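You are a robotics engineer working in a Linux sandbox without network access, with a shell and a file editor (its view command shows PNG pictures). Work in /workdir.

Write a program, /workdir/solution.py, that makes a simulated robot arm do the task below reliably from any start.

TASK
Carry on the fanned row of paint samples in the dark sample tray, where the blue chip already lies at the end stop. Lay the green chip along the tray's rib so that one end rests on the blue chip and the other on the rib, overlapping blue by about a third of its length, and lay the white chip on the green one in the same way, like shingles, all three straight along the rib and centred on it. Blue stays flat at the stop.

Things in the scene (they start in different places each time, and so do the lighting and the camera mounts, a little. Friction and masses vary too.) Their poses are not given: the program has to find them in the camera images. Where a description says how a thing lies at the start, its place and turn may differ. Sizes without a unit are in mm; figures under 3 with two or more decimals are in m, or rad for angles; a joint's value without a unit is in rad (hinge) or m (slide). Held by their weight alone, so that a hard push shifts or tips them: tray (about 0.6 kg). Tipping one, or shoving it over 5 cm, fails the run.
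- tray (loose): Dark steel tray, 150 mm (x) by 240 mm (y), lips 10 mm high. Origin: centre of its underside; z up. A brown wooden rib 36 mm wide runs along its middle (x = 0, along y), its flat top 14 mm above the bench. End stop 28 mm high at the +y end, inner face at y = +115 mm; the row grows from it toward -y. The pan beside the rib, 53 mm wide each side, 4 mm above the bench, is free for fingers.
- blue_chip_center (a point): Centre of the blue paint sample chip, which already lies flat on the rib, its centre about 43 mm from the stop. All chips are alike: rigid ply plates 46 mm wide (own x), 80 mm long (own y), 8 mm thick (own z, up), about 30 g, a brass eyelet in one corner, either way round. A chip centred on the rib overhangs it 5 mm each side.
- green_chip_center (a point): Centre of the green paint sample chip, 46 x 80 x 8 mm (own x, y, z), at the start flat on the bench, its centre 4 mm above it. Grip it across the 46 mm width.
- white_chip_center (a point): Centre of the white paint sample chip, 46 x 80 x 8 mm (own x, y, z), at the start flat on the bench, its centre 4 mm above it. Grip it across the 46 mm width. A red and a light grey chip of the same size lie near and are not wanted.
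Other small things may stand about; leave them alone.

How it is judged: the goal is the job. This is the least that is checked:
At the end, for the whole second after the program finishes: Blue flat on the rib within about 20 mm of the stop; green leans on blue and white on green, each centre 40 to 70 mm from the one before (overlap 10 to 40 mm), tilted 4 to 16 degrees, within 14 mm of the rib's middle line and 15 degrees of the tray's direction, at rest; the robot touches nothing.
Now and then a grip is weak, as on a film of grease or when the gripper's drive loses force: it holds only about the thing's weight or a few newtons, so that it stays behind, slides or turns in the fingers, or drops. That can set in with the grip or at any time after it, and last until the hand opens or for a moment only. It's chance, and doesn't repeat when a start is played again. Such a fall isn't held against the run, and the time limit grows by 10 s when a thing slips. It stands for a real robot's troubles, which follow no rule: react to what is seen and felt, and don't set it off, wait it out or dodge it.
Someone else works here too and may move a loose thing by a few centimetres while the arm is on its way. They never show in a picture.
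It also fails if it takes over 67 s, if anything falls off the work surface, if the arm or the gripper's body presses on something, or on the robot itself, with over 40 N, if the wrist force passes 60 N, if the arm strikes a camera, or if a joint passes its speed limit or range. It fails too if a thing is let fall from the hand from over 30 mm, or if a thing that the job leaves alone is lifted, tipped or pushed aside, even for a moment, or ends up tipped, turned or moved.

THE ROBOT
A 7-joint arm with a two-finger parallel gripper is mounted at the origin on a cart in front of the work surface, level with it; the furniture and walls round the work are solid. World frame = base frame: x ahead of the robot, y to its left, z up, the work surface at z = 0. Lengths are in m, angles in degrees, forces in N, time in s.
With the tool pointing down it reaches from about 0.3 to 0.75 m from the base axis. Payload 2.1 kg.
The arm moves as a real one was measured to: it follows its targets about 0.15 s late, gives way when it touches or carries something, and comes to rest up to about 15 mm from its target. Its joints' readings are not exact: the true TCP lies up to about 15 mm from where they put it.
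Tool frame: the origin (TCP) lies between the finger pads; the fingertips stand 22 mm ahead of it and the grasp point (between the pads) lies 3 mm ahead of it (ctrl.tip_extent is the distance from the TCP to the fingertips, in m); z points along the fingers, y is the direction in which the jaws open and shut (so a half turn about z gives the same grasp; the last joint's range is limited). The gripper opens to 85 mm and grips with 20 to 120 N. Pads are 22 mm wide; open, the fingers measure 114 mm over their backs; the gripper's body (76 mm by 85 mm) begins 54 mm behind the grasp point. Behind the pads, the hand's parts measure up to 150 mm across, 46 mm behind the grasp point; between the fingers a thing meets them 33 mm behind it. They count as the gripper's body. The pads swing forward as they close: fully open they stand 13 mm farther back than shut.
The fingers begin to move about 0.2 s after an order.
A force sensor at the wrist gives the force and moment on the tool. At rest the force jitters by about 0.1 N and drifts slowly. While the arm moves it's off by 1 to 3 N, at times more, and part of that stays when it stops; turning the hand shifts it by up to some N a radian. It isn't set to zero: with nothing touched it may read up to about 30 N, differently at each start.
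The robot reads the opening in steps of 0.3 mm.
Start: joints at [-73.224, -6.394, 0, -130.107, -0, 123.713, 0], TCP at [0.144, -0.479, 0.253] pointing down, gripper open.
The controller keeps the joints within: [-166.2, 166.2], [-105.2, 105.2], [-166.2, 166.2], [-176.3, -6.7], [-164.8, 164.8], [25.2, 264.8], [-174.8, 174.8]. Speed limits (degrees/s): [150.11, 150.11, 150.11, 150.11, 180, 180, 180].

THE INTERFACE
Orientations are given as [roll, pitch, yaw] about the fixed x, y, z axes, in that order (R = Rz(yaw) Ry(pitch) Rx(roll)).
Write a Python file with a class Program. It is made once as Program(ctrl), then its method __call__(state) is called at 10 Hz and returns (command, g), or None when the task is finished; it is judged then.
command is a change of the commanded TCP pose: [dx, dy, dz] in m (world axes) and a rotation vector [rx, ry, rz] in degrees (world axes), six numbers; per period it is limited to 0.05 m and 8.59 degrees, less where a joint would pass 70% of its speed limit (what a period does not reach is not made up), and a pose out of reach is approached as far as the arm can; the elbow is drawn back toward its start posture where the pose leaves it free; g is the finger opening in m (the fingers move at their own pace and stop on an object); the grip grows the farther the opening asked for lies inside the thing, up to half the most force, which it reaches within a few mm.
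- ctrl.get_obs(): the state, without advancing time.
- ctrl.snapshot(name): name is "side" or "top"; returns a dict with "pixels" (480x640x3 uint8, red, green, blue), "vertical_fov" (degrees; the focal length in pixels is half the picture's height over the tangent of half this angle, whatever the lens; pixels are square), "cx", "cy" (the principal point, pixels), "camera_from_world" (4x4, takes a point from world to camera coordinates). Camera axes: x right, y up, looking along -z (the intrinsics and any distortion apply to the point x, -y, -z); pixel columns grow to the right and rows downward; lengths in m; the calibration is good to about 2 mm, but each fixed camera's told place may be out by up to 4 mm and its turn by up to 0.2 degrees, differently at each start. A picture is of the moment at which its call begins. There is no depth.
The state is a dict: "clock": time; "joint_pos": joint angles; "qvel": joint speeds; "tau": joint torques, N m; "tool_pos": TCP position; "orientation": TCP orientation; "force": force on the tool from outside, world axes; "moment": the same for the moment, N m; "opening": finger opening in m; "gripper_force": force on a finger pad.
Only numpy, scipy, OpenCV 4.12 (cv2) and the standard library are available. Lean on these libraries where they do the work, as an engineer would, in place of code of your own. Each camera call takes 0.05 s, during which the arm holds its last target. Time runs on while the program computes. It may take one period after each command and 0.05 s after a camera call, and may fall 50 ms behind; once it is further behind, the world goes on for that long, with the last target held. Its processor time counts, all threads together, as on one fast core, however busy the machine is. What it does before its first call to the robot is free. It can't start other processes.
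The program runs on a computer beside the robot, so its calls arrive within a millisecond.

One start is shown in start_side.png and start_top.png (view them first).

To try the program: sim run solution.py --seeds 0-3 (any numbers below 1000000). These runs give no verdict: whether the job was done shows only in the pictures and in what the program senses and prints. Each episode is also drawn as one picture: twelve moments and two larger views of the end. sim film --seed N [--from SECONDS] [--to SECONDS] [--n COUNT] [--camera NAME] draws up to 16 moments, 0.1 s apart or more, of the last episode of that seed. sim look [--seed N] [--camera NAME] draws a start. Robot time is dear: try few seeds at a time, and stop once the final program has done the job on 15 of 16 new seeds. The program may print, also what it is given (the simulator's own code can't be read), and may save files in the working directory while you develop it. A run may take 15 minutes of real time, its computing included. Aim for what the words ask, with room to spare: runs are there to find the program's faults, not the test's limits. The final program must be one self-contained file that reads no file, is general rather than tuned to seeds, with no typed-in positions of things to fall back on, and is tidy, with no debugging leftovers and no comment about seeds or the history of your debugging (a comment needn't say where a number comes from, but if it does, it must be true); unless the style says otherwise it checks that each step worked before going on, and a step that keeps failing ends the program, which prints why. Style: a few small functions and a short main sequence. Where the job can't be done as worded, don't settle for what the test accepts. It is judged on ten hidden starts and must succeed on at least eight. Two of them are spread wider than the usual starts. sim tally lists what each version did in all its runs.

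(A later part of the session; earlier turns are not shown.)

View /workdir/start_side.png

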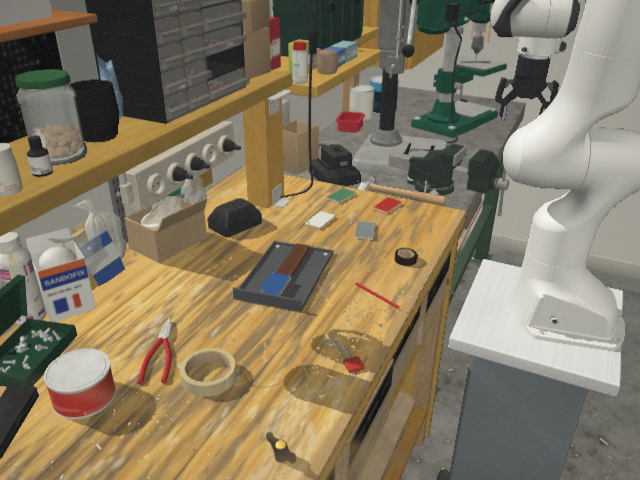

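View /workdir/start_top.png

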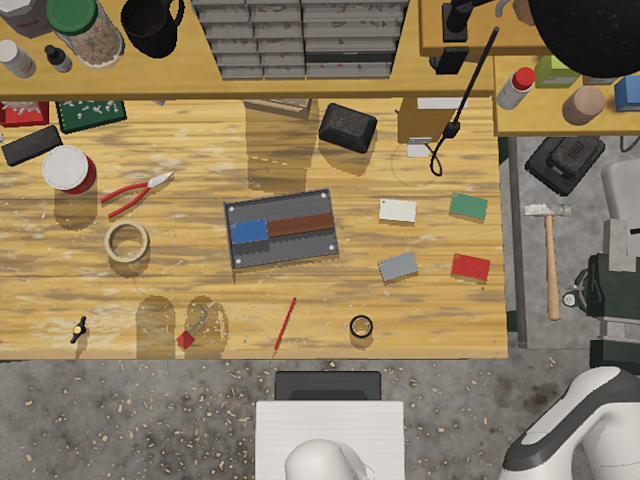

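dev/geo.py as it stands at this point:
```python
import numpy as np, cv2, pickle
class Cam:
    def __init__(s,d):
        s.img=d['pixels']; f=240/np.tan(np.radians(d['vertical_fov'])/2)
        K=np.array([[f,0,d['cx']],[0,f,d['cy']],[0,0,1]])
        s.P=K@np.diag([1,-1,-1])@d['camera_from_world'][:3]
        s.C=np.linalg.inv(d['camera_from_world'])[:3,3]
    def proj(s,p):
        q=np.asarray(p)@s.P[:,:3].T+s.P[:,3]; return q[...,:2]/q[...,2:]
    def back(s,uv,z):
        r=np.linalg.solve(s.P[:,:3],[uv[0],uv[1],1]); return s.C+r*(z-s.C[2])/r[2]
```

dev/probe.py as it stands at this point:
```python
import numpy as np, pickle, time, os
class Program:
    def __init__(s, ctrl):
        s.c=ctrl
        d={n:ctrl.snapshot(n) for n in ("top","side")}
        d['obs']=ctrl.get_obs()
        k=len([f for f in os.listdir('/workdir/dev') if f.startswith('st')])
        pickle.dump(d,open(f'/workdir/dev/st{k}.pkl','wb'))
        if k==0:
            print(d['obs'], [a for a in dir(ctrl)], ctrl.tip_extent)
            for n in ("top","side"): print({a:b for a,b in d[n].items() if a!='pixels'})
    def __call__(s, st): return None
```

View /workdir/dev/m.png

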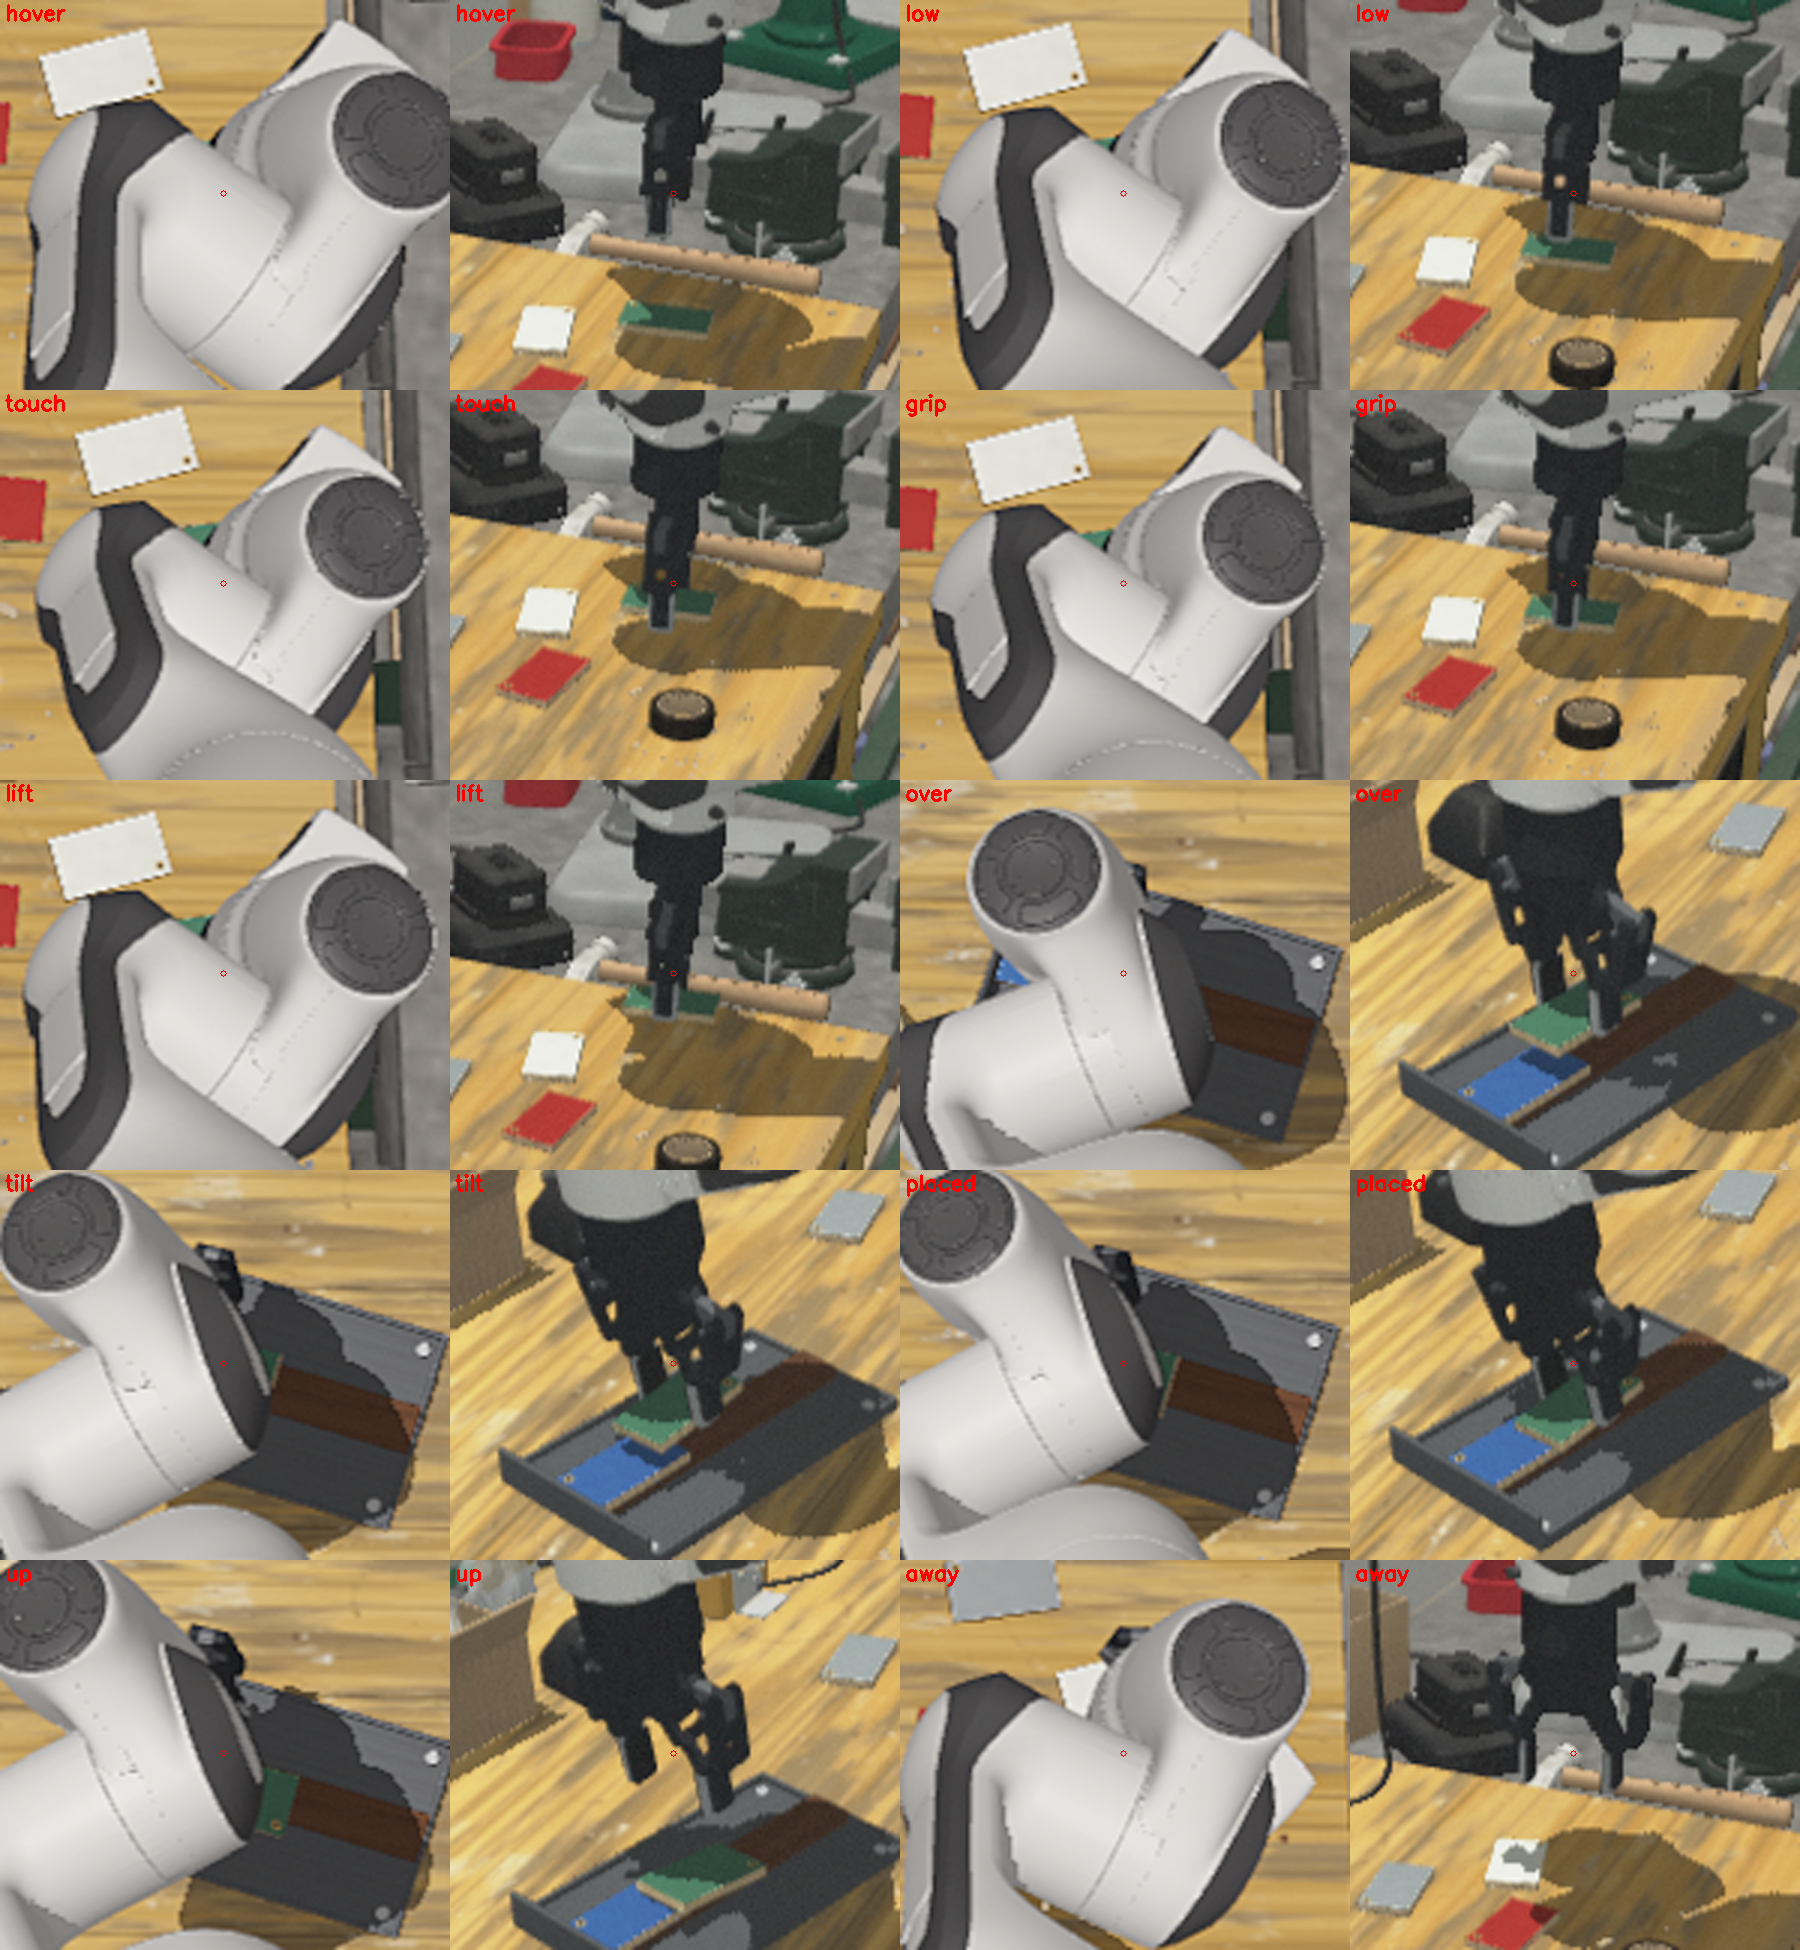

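```bash
cd /workdir/dev; cat > c.py <<'E'
from geo import *
d=pickle.load(open('st0.pkl','rb')); T,S=Cam(d['top']),Cam(d['side'])
a=cv2.resize(T.img[0:240,380:640,::-1],None,fx=3.5,fy=3.5,interpolation=cv2.INTER_CUBIC)
b=cv2.resize(S.img[0:240,180:440,::-1],None,fx=3.5,fy=3.5,interpolation=cv2.INTER_CUBIC)
cv2.imwrite('m.png',np.hstack([a,b]))
E
python3 c.py; cd ..; time (for s in $(seq 100 139); do sim look --seed $s --camera top >/dev/null; done); ls pics | head -50; python3 -c "
import cv2;print(cv2.imread('/workdir/pics/look_1.png').shape)"
```

View /workdir/dev/m.png

```text
film_13_0.png
look_1.png
look_10.png
look_11.png
look_12.png
look_13.png
look_14.png
look_15.png
look_16.png
look_17.png
look_18.png
look_19.png
look_2.png
look_20.png
look_21.png
look_22.png
look_23.png
look_24.png
look_25.png
look_26.png
look_27.png
look_28.png
look_29.png
look_3.png
look_30.png
look_31.png
look_32.png
look_33.png
look_34.png
look_35.png
look_36.png
look_37.png
look_38.png
look_39.png
look_4.png
look_40.png
look_41.png
look_5.png
look_6.png
look_7.png
look_8.png
look_9.png
(480, 640, 3)

real	3m53.257s
user	0m1.832s
sys	0m0.503s
```

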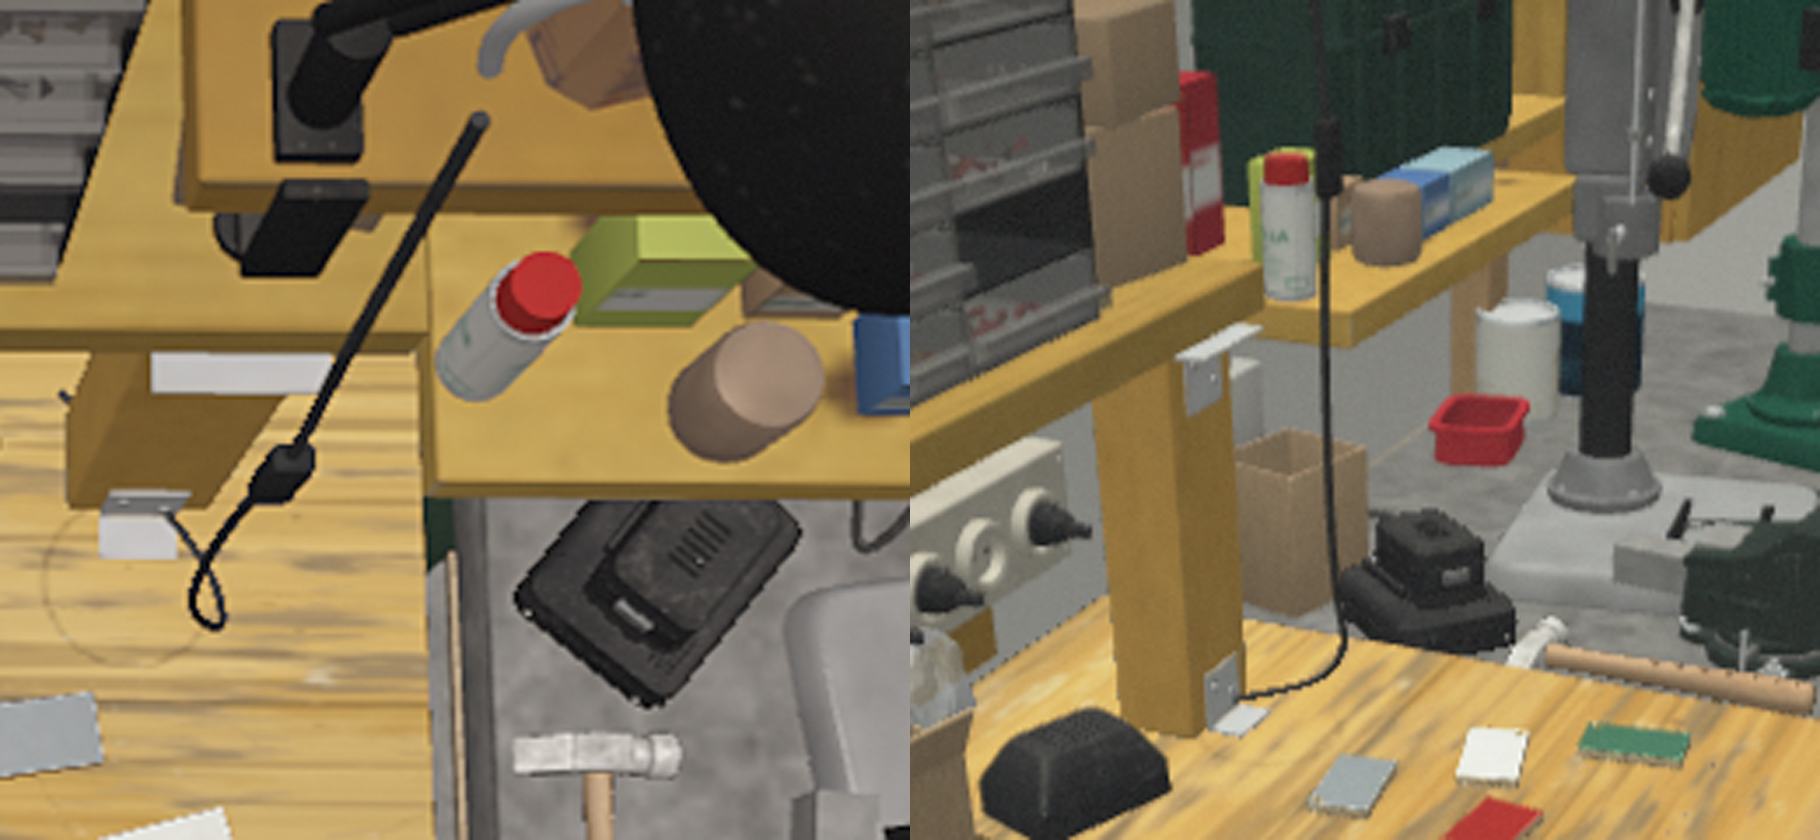

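```bash
cd /workdir/dev; cat > c.py <<'E'
from geo import *
d=pickle.load(open('st0.pkl','rb')); T,S=Cam(d['top']),Cam(d['side'])
def tri(a,b):
    a=np.array([380+a[0]/3.5,a[1]/3.5]); b=np.array([180+(b[0]-910)/3.5,b[1]/3.5])
    X=cv2.triangulatePoints(T.P,S.P,a[:,None],b[:,None])[:,0]; X=X[:3]/X[3]; return X.round(3),(T.proj(X)-a).round(1)
for n,a,b in (('side shelf corner',(438,482),(1352,315)),('switch',(285,472),(1327,160)),('cable low',(212,627),(1342,650)),('bracket',(140,557),(1250,720)),('main shelf',(428,330),(1262,262))): print(n,tri(a,b))
ims=[cv2.imread(f'../pics/look_{k}.png')[110:370,150:530] for k in range(2,42)]
cv2.imwrite('m.png',np.vstack([np.hstack(ims[i:i+5]) for i in range(0,40,5)]))
E
python3 c.py
```

View /workdir/dev/m.png

```text
side shelf corner (array([ 0.654, -0.307,  0.294]), array([0.4, 0.9]))
switch (array([ 0.615, -0.196,  0.429]), array([0.4, 0.8]))
cable low (array([ 0.638, -0.243,  0.05 ]), array([0.4, 0.9]))
bracket (array([ 0.701, -0.209, -0.008]), array([-0.1, -0.2]))
main shelf (array([ 0.72 , -0.293,  0.33 ]), array([0.3, 0.7]))
```

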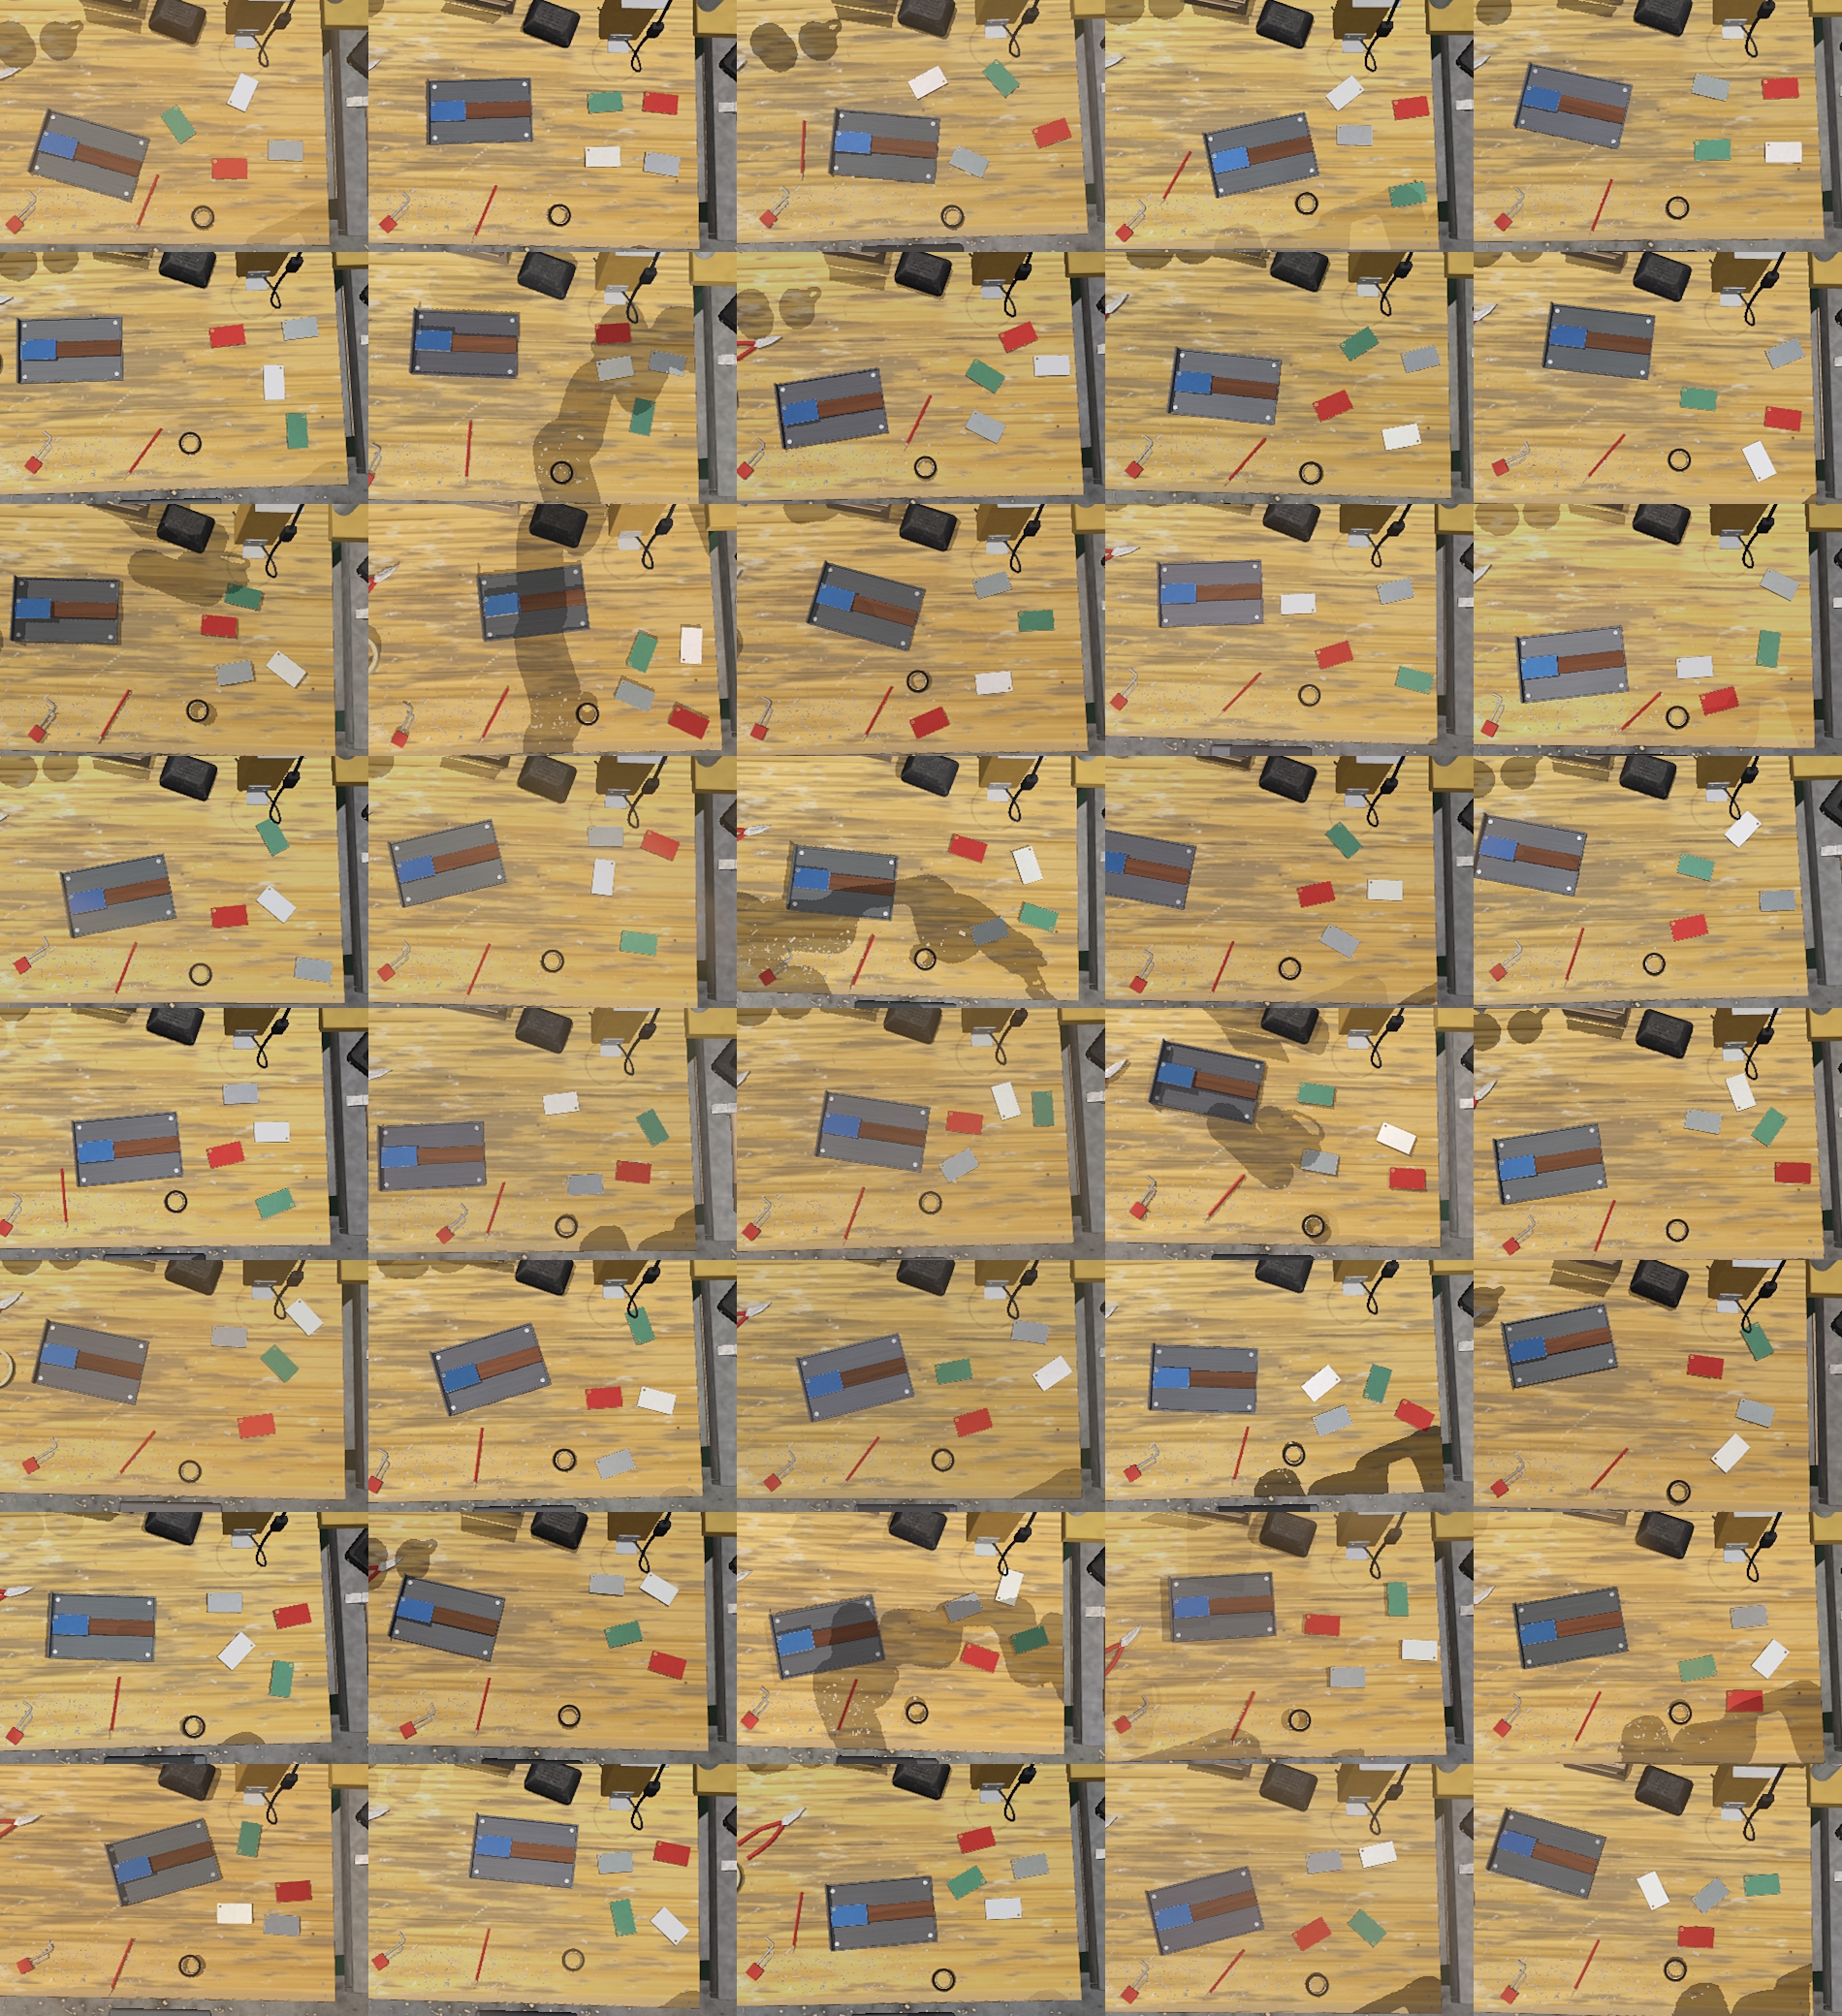

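```bash
cd /workdir; cat > solution.py <<'E'
"""Lay the green and the white paint chip, like shingles, after the blue one in the tray.

A pose is [x, y, z, roll, pitch, yaw] in m and degrees, with its own z up and its own x along the
thing's length. A chip's origin is the centre of its top face; the tray's x points at the end stop.
The hand's origin is midway between the fingertips when they hold a chip; its jaws shut along y.
"""
import itertools

import cv2
import numpy as np
from scipy.ndimage import map_coordinates
from scipy.optimize import minimize
from scipy.spatial.transform import Rotation

cv2.setNumThreads(1)

LENGTH, WIDTH, THICK = 0.080, 0.046, 0.008
RIB_TOP = 0.014
TILT = np.degrees(np.arcsin(THICK / (LENGTH * 2 / 3)))      # of a chip that overlaps by a third
SPACING = THICK / np.sin(np.radians(TILT)) / np.cos(np.radians(TILT))
LAID_TOP = RIB_TOP + LENGTH / 2 * np.sin(np.radians(TILT)) + THICK
RESTS_ON = {"green": "blue", "white": "green"}

FULL_OPENING, FINGER_THICK, PAD_WIDTH = 0.085, 0.0145, 0.022
TIP_REACH = 0.0196                                          # TCP to fingertips, holding a chip
CARRY_HEIGHT = 0.045
PARK = np.array([0.29, 0.0, 0.18])                          # out of both cameras' way
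SHELVES = [(0.72, np.inf), (0.65, -0.30)]                   # each fills x > first, y < second
SHELF_HEIGHT = 0.29
TRIES = 4
LAST_START = 54.0                                           # no chip is fetched later than this

UP = np.array([0, 0, 1.0, 0, 0, 0])
SLIDE, FLAT, FREE = [0, 1], [0, 1, 5], [0, 1, 2, 3, 4, 5]   # the pose entries that a fit may change


class Retry(Exception):
    """This try at a chip went wrong; look again and start it afresh."""


class Failure(Exception):
    """The job cannot be finished."""


# ---------------------------------------------------------------- geometry

def rotation(pose):
    return Rotation.from_euler("xyz", pose[3:], degrees=True)


def to_world(pose, points):
    return np.asarray(points) @ rotation(pose).as_matrix().T + pose[:3]


def to_local(pose, point):
    return (point[:3] - pose[:3]) @ rotation(pose).as_matrix()


def moved(pose, local):
    return np.r_[to_world(pose, local), pose[3:]]


def wrap(angle, period=360):
    return (angle + period / 2) % period - period / 2


def half_turned(pose):
    return pose * [1, 1, 1, -1, -1, 1] + [0, 0, 0, 0, 0, 180]


def box(xs, ys, zs):
    return np.array(list(itertools.product(xs, ys, zs)))


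def azimuth(pose):
    return np.degrees(np.arctan2(pose[1], pose[0]))


def slot(tray, along):
    """The pose of a chip laid on the rib after one whose centre is `along` the tray."""
    return moved(tray, [along - SPACING, 0, LAID_TOP]) - [0, 0, 0, 0, TILT, 0]


def shelf_room(hand):
    """The least distance from the shelves to the wrist and to the grip that sticks out of it."""
    wrist, grip = to_world(hand, [[0, 0, SHELF_HEIGHT], [0.07, 0, SHELF_HEIGHT - 0.04]])
    return min(np.hypot(max(x - p[0], 0), max(p[1] - y, 0)) - radius
               for p, radius in ((wrist, 0.055), (grip, 0.025)) for x, y in SHELVES)


def best_hand_pose(options, now):
    """Of (pose, cost) options, the cheapest that suits the last joint and clears the shelves."""
    def total(option):
        hand, cost = option
        twist = hand[5] - azimuth(hand)
        return (cost + abs(twist - now[5] + azimuth(now)) / 30 + 1000 * (abs(twist) > 155)
                + 2000 * max(0.025 - shelf_room(hand), 0))
    for hand, _ in options:
        hand[5] = azimuth(hand) + wrap(hand[5] - azimuth(hand))
    return min(options, key=total)[0]


# ---------------------------------------------------------------- vision

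WOOD, RED, DARK, PALE, GREEN, BLUE = range(6)
CHIP_FACE = box((-LENGTH / 2, LENGTH / 2), (-WIDTH / 2, WIDTH / 2), (0,))
TRAY_BOXES = [box((-0.12, 0.12), (-0.075, 0.075), (0, 0.010)),
              box((0.115, 0.12), (-0.075, 0.075), (0, 0.028))]
# Each thing's shape, and how much a pixel of each colour speaks for lying inside its outline.
# Colours of what may stand in front of the thing count for little.
MODELS = {"tray": (TRAY_BOXES, [-1, -1, 1, 1, 1, 1]),
          "blue": ([CHIP_FACE], [-1, -1, -0.2, 0, 0, 1]),
          "green": ([CHIP_FACE], [-1, -1, -0.2, 0, 1, -1]),
          "white": ([CHIP_FACE], [-1, -1, -0.2, 1, -1, -1])}


def classify(pixels):
    """Label every pixel by hue, and the colourless ones by brightness against their surroundings."""
    r, g, b = cv2.split(pixels.astype(np.float32))
    level = np.maximum(np.maximum(r, g), b) + 20
    around = cv2.medianBlur(np.ascontiguousarray(pixels[..., 2]), 61)
    return np.select([r - g > 0.45 * level, r - b > 0.2 * level, (b - r > 0.25 * level) & (b > g),
                      (g - r > 0.14 * level) & (g > b), b > np.maximum(1.25 * around, 95)],
                     [RED, WOOD, BLUE, GREEN, PALE], DARK).astype(np.uint8)


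class View:
    """One picture. `shift` is what the camera's calibration adds to every world point."""

    def __init__(self, shot, shift=np.zeros(3)):
        self.pixels = shot["pixels"]
        self.labels = classify(self.pixels)
        self.shift = shift
        focal = len(self.pixels) / 2 / np.tan(np.radians(shot["vertical_fov"]) / 2)
        lens = np.array([[focal, 0, -shot["cx"]], [0, -focal, -shot["cy"]], [0, 0, -1]])
        self.matrix = lens @ np.asarray(shot["camera_from_world"])[:3]

    def project(self, points):
        uvw = (points + self.shift) @ self.matrix[:, :3].T + self.matrix[:, 3]
        return uvw[..., :2] / uvw[..., 2:]

    def sample(self, image, pose, xs, ys):
        """The values of `image` on a grid in the plane of `pose`."""
        uv = self.project(to_world(pose, box(xs, ys, (0,)) if len(xs) * len(ys) < 0 else
                                   np.stack(np.meshgrid(xs, ys, [0], indexing="ij"), -1)[:, :, 0]))
        return cv2.remap(image, uv.astype(np.float32), None, cv2.INTER_NEAREST)

    def scorer(self, name, pose):
        """A function of poses near `pose`: the evidence inside the thing's outline (summed round
        the outline, by Green's theorem), as a share of the outline's area at `pose`."""
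        boxes, weights = MODELS[name]
        sums = cv2.GaussianBlur(np.float32(weights)[self.labels], None, 0.6).cumsum(axis=1)
        sums -= sums[:, [int(np.clip(self.project(pose[:3])[0], 0, sums.shape[1] - 1))]]
        edges, area = [], 0
        for corners in boxes:
            uv = self.project(to_world(pose, corners)).astype(np.float32)
            hull = cv2.convexHull(uv, returnPoints=False).ravel()
            edges.extend(np.linspace(corners[hull], corners[np.roll(hull, -1)], 60, axis=1))
            area += cv2.contourArea(uv[hull])
        edges = np.array(edges)

        def score(candidate):
            uv = self.project(to_world(candidate, edges))
            middle = (uv[:, 1:] + uv[:, :-1]) / 2
            left = map_coordinates(sums, [middle[..., 1], middle[..., 0] - 0.5], order=1)
            return (left * np.diff(uv[..., 1])).sum() / area
        return score


def maximise(score, start, free):
    """Climb `score` over the `free` entries of a pose; returns the pose and its score."""
    steps = np.diag([0.004] * 3 + [4.0] * 3)[free]
    simplex = np.vstack([np.zeros(len(free)), np.eye(len(free))])
    best = minimize(lambda x: -score(start + x @ steps), simplex[0], method="Nelder-Mead",
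                    options={"initial_simplex": simplex, "xatol": 0.04, "fatol": 1e-3})
    return start + best.x @ steps, -best.fun


def fit(views, name, pose, free):
    """Refine a thing's pose in one or more views; returns it and a match of at most 1."""
    scorers = [view.scorer(name, pose) for view in views]
    return maximise(lambda p: sum(score(p) for score in scorers) / len(scorers), pose, free)


def search(top, name, height, avoid=None):
    """Find a thing anywhere on the bench by sliding and turning its outline over the top view."""
    boxes, weights = MODELS[name]
    half = boxes[0].max(axis=0)
    cell = half[1] / 8
    xs, ys = np.arange(0.25, 0.75, cell), np.arange(-0.45, 0.5, cell)
    mask = top.sample(np.float32(np.equal(weights, 1))[top.labels], height * UP, xs, ys)
    if avoid is not None:
        mask[np.hypot(xs[:, None] - avoid[0], ys - avoid[1]) < WIDTH * 0.6] = 0
    dx, dy = np.mgrid[-18:19, -18:19] * cell
    found = []
    for yaw in range(0, 180, 10):
        c, s = np.cos(np.radians(yaw)), np.sin(np.radians(yaw))
        outside = np.maximum(abs(c * dx + s * dy) - half[0], abs(c * dy - s * dx) - half[1])
        inside, rim = outside <= 0, (outside > 0) & (outside < 2.5 * cell)
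        match = cv2.filter2D(mask, -1, inside / inside.sum() - rim / rim.sum())
        _, peak, _, (j, i) = cv2.minMaxLoc(match)
        found.append((peak, xs[i], ys[j], height, 0, 0, yaw))
    peak, *pose = max(found)
    if peak < 0.3:
        raise Failure(f"cannot find {name}")
    return fit([top], name, np.array(pose), FLAT)[0]


def whiteness(top, chip):
    """A chip's brightness against the bench right round it, which shares its shadows."""
    xs, ys = np.arange(-0.048, 0.049, 0.002), np.arange(-0.031, 0.032, 0.002)
    patch = top.sample(top.pixels, chip, xs, ys)[..., 0]
    outside = np.maximum(abs(xs[:, None]) - LENGTH / 2, abs(ys) - WIDTH / 2)
    return np.percentile(patch[outside < -0.002], 85) / np.percentile(patch[outside > 0.003], 85)


def finger_room(top, chip):
    """How far each finger should stand off the chip's -y and +y side: midway in the free bench."""
    xs, ys = np.arange(-0.02, 0.021, 0.002), np.arange(0.006, 0.06, 0.002)
    gaps = []
    for side in (-1, 1):
        taken = (top.sample(top.labels, chip, xs, side * (WIDTH / 2 + ys)) != WOOD).mean(axis=0)
        gaps.append(min(ys[taken > 0.2], default=np.inf))
    return np.clip((np.array(gaps) - FINGER_THICK) / 2, 0.008, (FULL_OPENING - WIDTH) / 2)


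class Scene:
    """Where the things lie, in the top camera's frame. It is made with all chips lying flat."""

    def __init__(self, ctrl):
        self.ctrl, self.side_shift = ctrl, np.zeros(3)
        self.top, side = View(ctrl.snapshot("top")), self.side_view()
        one = search(self.top, "white", THICK)
        other = search(self.top, "white", THICK, avoid=one)
        self.grey = min(one, other, key=lambda chip: whiteness(self.top, chip))
        self.find_from_above()
        scorers = [(side.scorer(name, pose), pose) for name, pose in self.poses.items()]
        self.side_shift = side.shift = maximise(
            lambda d: sum(score(pose + d) for score, pose in scorers) - 200 * d[2] ** 2,
            np.zeros(6), [0, 1, 2])[0][:3]
        self.tray_from_side = fit([side], "tray", self.poses["tray"], FLAT)[0]

    def side_view(self):
        return View(self.ctrl.snapshot("side"), self.side_shift)

    def find_from_above(self):
        self.grey = fit([self.top], "white", self.grey, FLAT)[0]
        tray = search(self.top, "tray", 0)
        blue = search(self.top, "blue", RIB_TOP + THICK)
        self.poses = {"tray": tray if to_local(tray, blue)[0] > 0 else half_turned(tray), "blue": blue,
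                      "green": search(self.top, "green", THICK),
                      "white": search(self.top, "white", THICK, avoid=self.grey)}

    def look(self):
        """Find everything afresh with both cameras; the arm must be out of the way."""
        self.top, side = View(self.ctrl.snapshot("top")), self.side_view()
        self.find_from_above()
        self.tray_from_side = fit([side], "tray", self.poses["tray"], FLAT)[0]
        for name in RESTS_ON:
            chip = self.poses[name]
            for free in ([0, 1, 2, 5], FREE, FREE):
                chip = fit([self.top, side], name, chip, free)[0]
            if chip[2] > THICK + 0.003:
                self.poses[name] = chip

    def slot(self, name, side=None):
        """Where a chip belongs; with a newer side view, after any move of the tray since."""
        tray = self.poses["tray"]
        along = to_local(tray, self.poses[RESTS_ON[name]])[0]
        if side is not None:
            change = fit([side], "tray", self.tray_from_side, FLAT)[0] - self.tray_from_side
            if np.linalg.norm(change[:2]) > 0.004 or abs(change[5]) > 2:
                tray = tray + change
        return slot(tray, along)

    def misfit(self, name):
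        """A chip's error along the rib, across it and in height (mm) and in turn (degrees)."""
        chip, goal = self.poses[name], self.slot(name)
        return np.r_[1000 * to_local(goal, chip), wrap(chip[5] - goal[5], 180)]

    def is_laid(self, name):
        return np.all(abs(self.misfit(name)) < [7, 5, 4, 5])


# ---------------------------------------------------------------- motion

def swing(opening):
    """How much farther back the fingertips stand at this opening than when they hold a chip."""
    def reach(gap):
        return np.sqrt(0.0575 ** 2 - (gap / 2 - 0.0055) ** 2)
    return reach(WIDTH) - reach(opening)


class Arm:
    """Hand motions, in the frame of the joint readings; generators that yield one command a period."""

    def __init__(self, state):
        self.read(state)
        self.path = [self.pose] * 3          # the latest poses asked for, newest last
        self.sent = self.pose
        self.trim = np.zeros(6)              # makes up for joint friction and sag
        self.grip, self.holding = FULL_OPENING, False

    def read(self, state):
        self.state = state
        flange = np.r_[state["tool_pos"], wrap(np.asarray(state["orientation"]) - [180, 0, 0])]
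        self.pose = moved(flange, [0, 0, -TIP_REACH])

    @property
    def goal(self):
        return self.path[-1]

    def error(self):
        """How far the hand is from where its usual lag would put it."""
        return wrap(0.6 * self.path[-2] + 0.4 * self.path[-3] - self.pose)

    def step(self, pose, gain=0.25):
        if self.holding and self.state["opening"] < WIDTH - 0.006:
            self.holding = False
            raise Retry("it slipped out of the fingers")
        self.trim += gain * self.error()
        self.path = self.path[1:] + [pose]
        old, self.sent = self.sent, pose + self.trim
        shift = to_world(self.sent, [0, 0, TIP_REACH]) - to_world(old, [0, 0, TIP_REACH])
        turn = (rotation(self.sent) * rotation(old).inv()).as_rotvec(degrees=True)
        yield np.r_[shift, turn], self.grip

    def wait(self, periods, gain=0.0):
        for _ in range(periods):
            yield from self.step(self.goal, gain)

    def move(self, pose):
        start, change = self.goal, pose - self.goal
        twist = change[5] - azimuth(pose) + azimuth(start)
        distance = np.linalg.norm(change[:3])
        seconds = max(distance / 0.25, np.sqrt(distance / 0.15), max(*abs(change[3:]), abs(twist)) / 50)
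        periods = int(10 * seconds) + 1
        for i in range(1, periods + 1):
            yield from self.step(start + change * (1 - np.cos(np.pi * i / periods)) / 2)

    def settle(self, tolerance=0.001):
        yield from self.wait(2, 0.25)
        for _ in range(10):
            if np.all(abs(self.error()) < [tolerance] * 3 + [1] * 3):
                break
            yield from self.wait(1, 0.25)

    def travel(self, pose):
        """Move there, doing the turning and the sideways part well clear of the shelves."""
        for end in (self.goal, pose):
            if end[0] > 0.59:
                yield from self.move(np.r_[0.54, end[1:]])
        yield from self.move(pose)

    def touch_down(self, lowest, speed=0.02):
        """Go down until something is felt or to `lowest`; returns whether something was felt."""
        forces = [self.state["force"][2]] * 3
        while self.pose[2] > lowest:
            yield from self.step(self.goal - speed / 10 * UP, 0.25 * (1 - UP))
            if self.state["force"][2] - np.median(forces[-8:]) > 2.5:
                yield from self.stop()
                return True
            forces.append(self.state["force"][2])
        yield from self.stop()
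        return False

    def stop(self):
        here = self.goal + (self.pose - self.goal) * UP
        self.path = [here] * 3
        yield from self.wait(1)


# ---------------------------------------------------------------- the job

class Program:
    def __init__(self, ctrl):
        self.ctrl = ctrl
        self.arm = Arm(ctrl.get_obs())
        self.offset = np.zeros(6)            # from the cameras' frame to the joint readings'
        self.steps = self.run()

    def __call__(self, state):
        self.arm.read(state)
        try:
            return next(self.steps, None)
        except Failure as why:
            print("Stopped:", why)
            return None

    def run(self):
        self.scene = Scene(self.ctrl)
        for name in RESTS_ON:
            for _ in range(TRIES):
                if self.arm.state["clock"] > LAST_START:
                    raise Failure(f"no time is left to lay {name}")
                try:
                    lean = yield from self.pick(name)
                    yield from self.lay(name, lean)
                except Retry as why:
                    print(f"{name}: {why}")
                yield from self.park()
                self.scene.look()
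                print(f"{name} is off by {self.scene.misfit(name).round(1)} (along, across, up, turn)")
                if self.scene.is_laid(name):
                    break
            else:
                raise Failure(f"{name} is not in place after {TRIES} tries")
        if not self.scene.is_laid("green"):
            raise Failure("green has moved under white")
        print("Done")

    def at_carry_height(self, hand):
        return np.r_[hand[:2], CARRY_HEIGHT + self.offset[2], hand[3:]]

    def pick(self, name):
        """Grip a chip across its width and lift it; returns the hand's lean against the chip."""
        arm, chip = self.arm, self.scene.poses[name]
        on_bench = chip[2] == THICK
        room = finger_room(self.scene.top, chip)
        grasp = moved(chip, [0, (room[1] - room[0]) / 2, -THICK]) + self.offset
        options = [(turned + [0, 0, 0, 0, lean, 0], abs(lean))
                   for turned in (grasp, half_turned(grasp)) for lean in range(-20, 21, 4)]
        hand = best_hand_pose(options, arm.goal)
        lean = hand[4] - grasp[4] * np.sign(np.cos(np.radians(hand[5] - grasp[5])))
        arm.grip = WIDTH + room.sum()
        yield from arm.travel(self.at_carry_height(hand))
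        yield from arm.settle(0.002)

        seen, match = fit([self.scene.side_view()], name, chip, FLAT)
        if np.linalg.norm(seen[:2] - chip[:2]) > 0.007 or abs(seen[5] - chip[5]) > 10 or match < 0.2:
            raise Retry("it no longer lies where it did")

        back = swing(arm.grip)
        yield from arm.move(hand + (0.018 - back) * UP)
        felt = yield from arm.touch_down(hand[2] - back - (0.025 if on_bench else -0.002))
        if on_bench and not felt:
            raise Retry("the bench was not felt")
        if on_bench:
            corner = PAD_WIDTH / 2 * abs(np.sin(np.radians(lean)))
            self.offset[2] = arm.pose[2] + back - corner
        yield from arm.move(moved(arm.goal, [0, 0, back + 0.0007]))
        yield from arm.settle()
        arm.grip = WIDTH - 0.012
        yield from arm.wait(6)
        arm.holding = True
        yield from arm.move(self.at_carry_height(arm.goal))
        return lean

    def lay(self, name, lean):
        """Carry the held chip to its slot, steer it in by the side camera and let go."""
        arm, scene = self.arm, self.scene
        goal = scene.slot(name)
        under = moved(goal, [0, 0, -THICK]) + self.offset
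        hand = best_hand_pose([(turned + [0, 0, 0, 0, lean, 0], 0)
                               for turned in (under, half_turned(under))], arm.goal)
        yield from arm.travel(self.at_carry_height(hand))
        yield from arm.settle(0.002)

        touching = False
        for _ in range(4):
            side = scene.side_view()
            expected = goal + wrap(arm.pose - hand) * [1, 1, not touching, 0, 0, 1]
            seen, match = fit([side], name, expected, SLIDE)
            if match < 0.2:
                seen = expected
            goal = scene.slot(name, side)
            hand = arm.pose + wrap(goal - seen) * [1, 1, 1, 0, 0, 1] + wrap(hand - arm.pose) * [0, 0, 0, 1, 1, 0]
            if touching:
                if np.all(abs(to_local(goal, seen)[:2]) < [0.003, 0.002]):
                    break
                yield from arm.move(arm.goal + 0.007 * UP)
            yield from arm.move(hand + 0.007 * UP)
            yield from arm.settle()
            touching = yield from arm.touch_down(hand[2] - 0.015, 0.015)
            if not touching:
                break
        self.offset[2] += hand[2] - under[2]
        arm.holding = False

    def park(self):
        """Let go, rise and get out of the cameras' way."""
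        arm = self.arm
        arm.grip = max(arm.grip, WIDTH + 0.018)
        yield from arm.wait(5)
        yield from arm.move(arm.goal + 0.035 * UP)
        yaw = np.clip(arm.goal[5] - azimuth(arm.goal), -120, 120)
        yield from arm.travel(np.r_[PARK, 0, 0, yaw])
        yield from arm.wait(1)
E
python3 - <<'E'
import re
s=open('/workdir/solution.py').read()
s=s.replace('''        uv = self.project(to_world(pose, box(xs, ys, (0,)) if len(xs) * len(ys) < 0 else
                                   np.stack(np.meshgrid(xs, ys, [0], indexing="ij"), -1)[:, :, 0]))
''','''        grid = np.stack(np.broadcast_arrays(xs[:, None], ys, 0), axis=-1)
        uv = self.project(to_world(pose, grid))
''')
open('/workdir/solution.py','w').write(s)
E
cat > dev/t1.py <<'E'
import sys,pickle,time; sys.path.insert(0,'/workdir')
from solution import *
np.set_printoptions(precision=1,suppress=True,linewidth=200)
U=np.array([1e3]*3+[1]*3)
class C:
    def __init__(s,d): s.d=d
    def snapshot(s,n): return s.d[n]
for k in range(12):
    d=pickle.load(open(f'/workdir/dev/st{k}.pkl','rb')); t=time.process_time(); s=Scene(C(d)); t=time.process_time()-t
    side=s.side_view(); T=s.poses['tray']
    print(k,'t',round(t,2),'shift',s.side_shift*1e3,'tray',T*U,'blue in tray',to_local(T,s.poses['blue'])*1e3,round(wrap(s.poses['blue'][5]-T[5],180),1),'w/g %.2f %.2f'%(whiteness(s.top,s.poses['white']),whiteness(s.top,s.grey)),finger_room(s.top,s.poses['green'])*1e3,finger_room(s.top,s.poses['white'])*1e3)
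    for n,p in s.poses.items():
        q,m=fit([side],n,p,FLAT); f=p
        for free in ([0,1,2,5],FREE,FREE): f=fit([s.top,side],n,f,free)[0]
        print('    ',n,((q-p)*U)[FLAT],round(m,2),round(s.top.scorer(n,p)(p),2),(f-p)*U)
t=time.process_time(); s.look(); print(time.process_time()-t)
t=time.process_time(); s.side_view(); print(time.process_time()-t)
E
python3 dev/t1.py
```

```text
0 t 0.65 shift [-2.2 -2.  -9.8] tray [531.8 198.2   0.    0.    0.   73.3] blue in tray [73.7 -1.4 22. ] 0.4 w/g 1.12 0.80 [19.5 19.5] [19.5 19.5]
     tray [ 0.1 -0.7  0.6] 0.65 0.67 [ 0.1 -0.  -0.3  0.8 -0.7  0.2]
     blue [ 0.1 -0.3  0.1] 0.9 0.93 [-0.1  0.   0.5 -3.5  0.3 -0.1]
     green [ 0.2 -0.   1.4] 0.73 0.84 [ 0.1 -0.  -0.1  2.2  1.2  0. ]
     white [-0.4  1.3  0.4] 0.91 0.93 [ 0.1 -0.1 -0.5 -0.1  1.7  0.1]
1 t 0.69 shift [  4.  -10.7  -2.5] tray [513.   93.4   0.    0.    0.  105.4] blue in tray [70.8  0.4 22. ] -0.2 w/g 1.12 0.73 [17.8 19.5] [ 9.8 15.8]
     tray [ 0.7 -1.3  0.1] 0.76 0.66 [ 0.2  0.3 -0.9  0.  -1.1  0.2]
     blue [ 0.2  0.1 -0.1] 0.88 0.92 [ 0.   0.   0.2 -4.7 -0.   0.2]
     green [-0.   0.4  0.3] 0.75 0.84 [ 0.2 -0.1 -0.4 -2.1 -1.1 -0.2]
     white [-0.5 -0.4  0.7] 0.89 0.93 [-0.5 -0.1  0.2 -2.   0.8 -0. ]
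2 t 0.6 shift [ 0.5 -0.3  1.6] tray [443.   50.3   0.    0.    0.   92.7] blue in tray [71.1  1.6 22. ] -0.9 w/g 1.14 0.76 [19.5 17.8] [19.5 19.5]
     tray [ 0.5 -1.2  0.4] 0.74 0.67 [ 0.1  0.2 -0.   0.6 -0.9  0.2]
     blue [0.2 0.5 0.3] 0.9 0.93 [ 0.1  0.3  0.1 -4.9  0.4  0.2]
     green [-0.2  0.2 -0.1] 0.77 0.86 [-0.  -0.  -0.2  0.7  0.8 -0.1]
     white [-0.3 -0.7  0.3] 0.9 0.93 [-0.2 -0.1  0.2 -2.5  1.4 -0.6]
3 t 0.57 shift [ 4.9 -2.6 -9. ] tray [494.3 113.6   0.    0.    0.   75.9] blue in tray [72.7 -0.5 22. ] -1.1 w/g 1.10 0.80 [19.5 19.5] [19.5 19.5]
     tray [ 0.1 -1.1  0.2] 0.68 0.67 [-0.1  0.  -0.   0.4 -0.8  0.5]
     blue [ 0.2 -0.8  0.6] 0.9 0.92 [-0.1 -0.   0.9 -4.9  0.1  0.2]
     green [0.2 1.3 1.2] 0.77 0.85 [ 0.4 -0.1 -0.8  1.1 -1.1  0.8]
     white [-0.3  0.9  0.3] 0.92 0.94 [-0.1  0.  -0.1 -0.4  3.1 -0.3]
4 t 0.62 shift [ 9.3 -6.5 -8.5] tray [537.   68.8   0.    0.    0.   75.5] blue in tray [71.1 -0.5 22. ] -0.9 w/g 1.01 0.85 [19.5 18.8] [19.5 19.5]
     tray [-0.6 -2.5  0.6] 0.6 0.64 [-0.4 -0.2 -0.5  1.2 -1.5  0.5]
     blue [-0.5  0.2  0.3] 0.88 0.93 [-0.   0.1 -0.1 -3.9  0.9 -0.2]
     green [1.4 0.5 0.8] 0.7 0.81 [ 0.4  0.4  0.2  1.9 -0.3  0.6]
     white [-0.2  0.3  0.6] 0.87 0.93 [-0.   0.  -0.1  1.5  0.2  0.2]
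5 t 0.66 shift [ 1.6 -1.5 -1.6] tray [497.7 247.4   0.    0.    0.   82.3] blue in tray [71.4  1.9 22. ] -0.5 w/g 1.01 0.80 [19.5 19.5] [19.5 19.5]
     tray [ 0.2 -1.6  0.6] 0.68 0.64 [-0.  -0.2 -0.3  0.8 -1.3  1. ]
     blue [-0.3  0.8 -0. ] 0.93 0.94 [ 0.1  0.2 -0.3 -3.8  0.6 -0.3]
     green [0.2 0.5 0.5] 0.81 0.86 [ 0.2  0.1 -0.3  0.4  0.2  0.1]
     white [ 0.  -0.7 -0.4] 0.93 0.93 [-0.   0.   0.4 -1.9  1.5 -0.5]
6 t 0.63 shift [ 0.6 -2.  -2.8] tray [494.9  68.1   0.    0.    0.   85.5] blue in tray [72.1 -1.4 22. ] -0.3 w/g 1.01 0.84 [19.5 19.5] [19.5  8. ]
     tray [ 1.  -1.3  0.5] 0.7 0.62 [ 0.1  0.7  0.4  0.1 -1.1  0.9]
     blue [ 1.6 -0.5  0.3] 0.9 0.91 [ 0.3  0.2  1.3 -5.5  0.2  0.3]
     green [-0.8 -0.5  0.3] 0.79 0.85 [-0.5 -0.3 -0.2 -0.9 -1.2  0.2]
     white [-0.4  1.5 -0.7] 0.91 0.92 [ 0.2 -0.  -0.9 -2.8  0.5 -0.3]
7 t 0.62 shift [ 1.3 -2.5 -2.4] tray [460.7 155.3   0.    0.    0.   80.8] blue in tray [73.4  0.5 22. ] 0.7 w/g 1.02 0.75 [19.5 19.5] [19.5 19.5]
     tray [ 0.6 -0.3  0.4] 0.68 0.67 [ 0.3  0.3 -0.7  0.6 -0.9  0.3]
     blue [0.  0.1 0.1] 0.91 0.94 [ 0.   0.1  0.3 -5.1  0.4 -0.3]
     green [-0.4 -0.4  0.6] 0.69 0.86 [-0.2 -0.   0.1  2.6 -0.1  0.2]
     white [-0.3  0.6 -1.2] 0.91 0.93 [ 0.   0.  -0.2 -0.3  1.3 -0.4]
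8 t 0.64 shift [ 1.3 -7.5  1.8] tray [506.3 249.5   0.    0.    0.   99.8] blue in tray [71.8 -1.5 22. ] -0.3 w/g 1.01 0.80 [19.5 16.8] [18.8 19.5]
     tray [ 2.  -7.9  0.8] 0.47 0.64 [-0.6 -0.   1.6  4.5 -6.4  1.7]
     blue [-0.7  1.9  0.2] 0.86 0.92 [ 0.2  0.2 -1.  -3.3 -0.9  0.2]
     green [ 0.6 -1.1  0.8] 0.58 0.85 [-0.   0.2  0.6  3.7 -0.5  0.5]
     white [0.1 0.4 1.5] 0.84 0.92 [ 0.1  0.  -0.1 -1.5  0.4  0. ]
9 t 0.7 shift [  1.8  -4.6 -13. ] tray [443.7  18.7   0.    0.    0.   99.2] blue in tray [73.4 -1.1 22. ] 1.1 w/g 1.01 0.77 [19.5 19.5] [19.5 19.5]
     tray [  3.9 -25.3   1. ] 0.53 0.66 [-2.1 -0.5  7.5  2.5 -6.6  1.7]
     blue [-0.8 -1.8  0.4] 0.86 0.93 [-0.7 -0.4  1.5 -6.2 -1.1  0.4]
     green [0.5 2.1 0.1] 0.76 0.86 [ 0.8 -0.1 -1.2 -1.5 -1.6  0.1]
     white [-0.2  0.5  0.3] 0.89 0.93 [ 0.   0.  -0.3 -2.5  0.4 -0. ]
10 t 0.56 shift [  5.2  -9.6 -10. ] tray [464.   12.    0.    0.    0.   77.8] blue in tray [70.  -0.1 22. ] 0.9 w/g 1.14 0.72 [19.5 19.5] [19.5 19.5]
     tray [ -6.3 -31.2   1.3] 0.29 0.65 [-3.7 -2.9  4.4  3.2 -9.   3.7]
     blue [ 1.   2.  -1.2] 0.11 0.9 [ 0.4  0.  -0.8  2.1 -3.3  0.3]
     green [ 0.7 -0.5  0.7] 0.66 0.83 [ 0.1  0.2  0.4  1.4 -2.7  0.7]
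     white [-1.1  0.1 -0. ] 0.86 0.93 [-0.3 -0.2 -0.2 -1.5  0.3  0. ]
11 t 0.59 shift [17.  -5.2 -3.1] tray [483.6  49.    0.    0.    0.   73.9] blue in tray [73.2  1.1 22. ] -1.0 w/g 1.13 0.72 [19.5  8.8] [19.5 19.5]
     tray [-0.6 -0.2  0.4] 0.62 0.66 [ 0.  -0.2 -1.1  1.2 -0.7  0.2]
     blue [0.1 1.8 0.3] -0.06 0.93 [ -1.2  -0.8   6.7   3.2 -14.2   1.6]
     green [ 0.1  0.1 -0.2] 0.64 0.84 [ 0.1 -0.1 -0.3  4.   0.5 -0.2]
     white [-0.2 -0.2  0.9] 0.89 0.94 [-0.1  0.   0.1  3.2  0.6  0.4]
0.5595426240000005
0.0339908400000013
```

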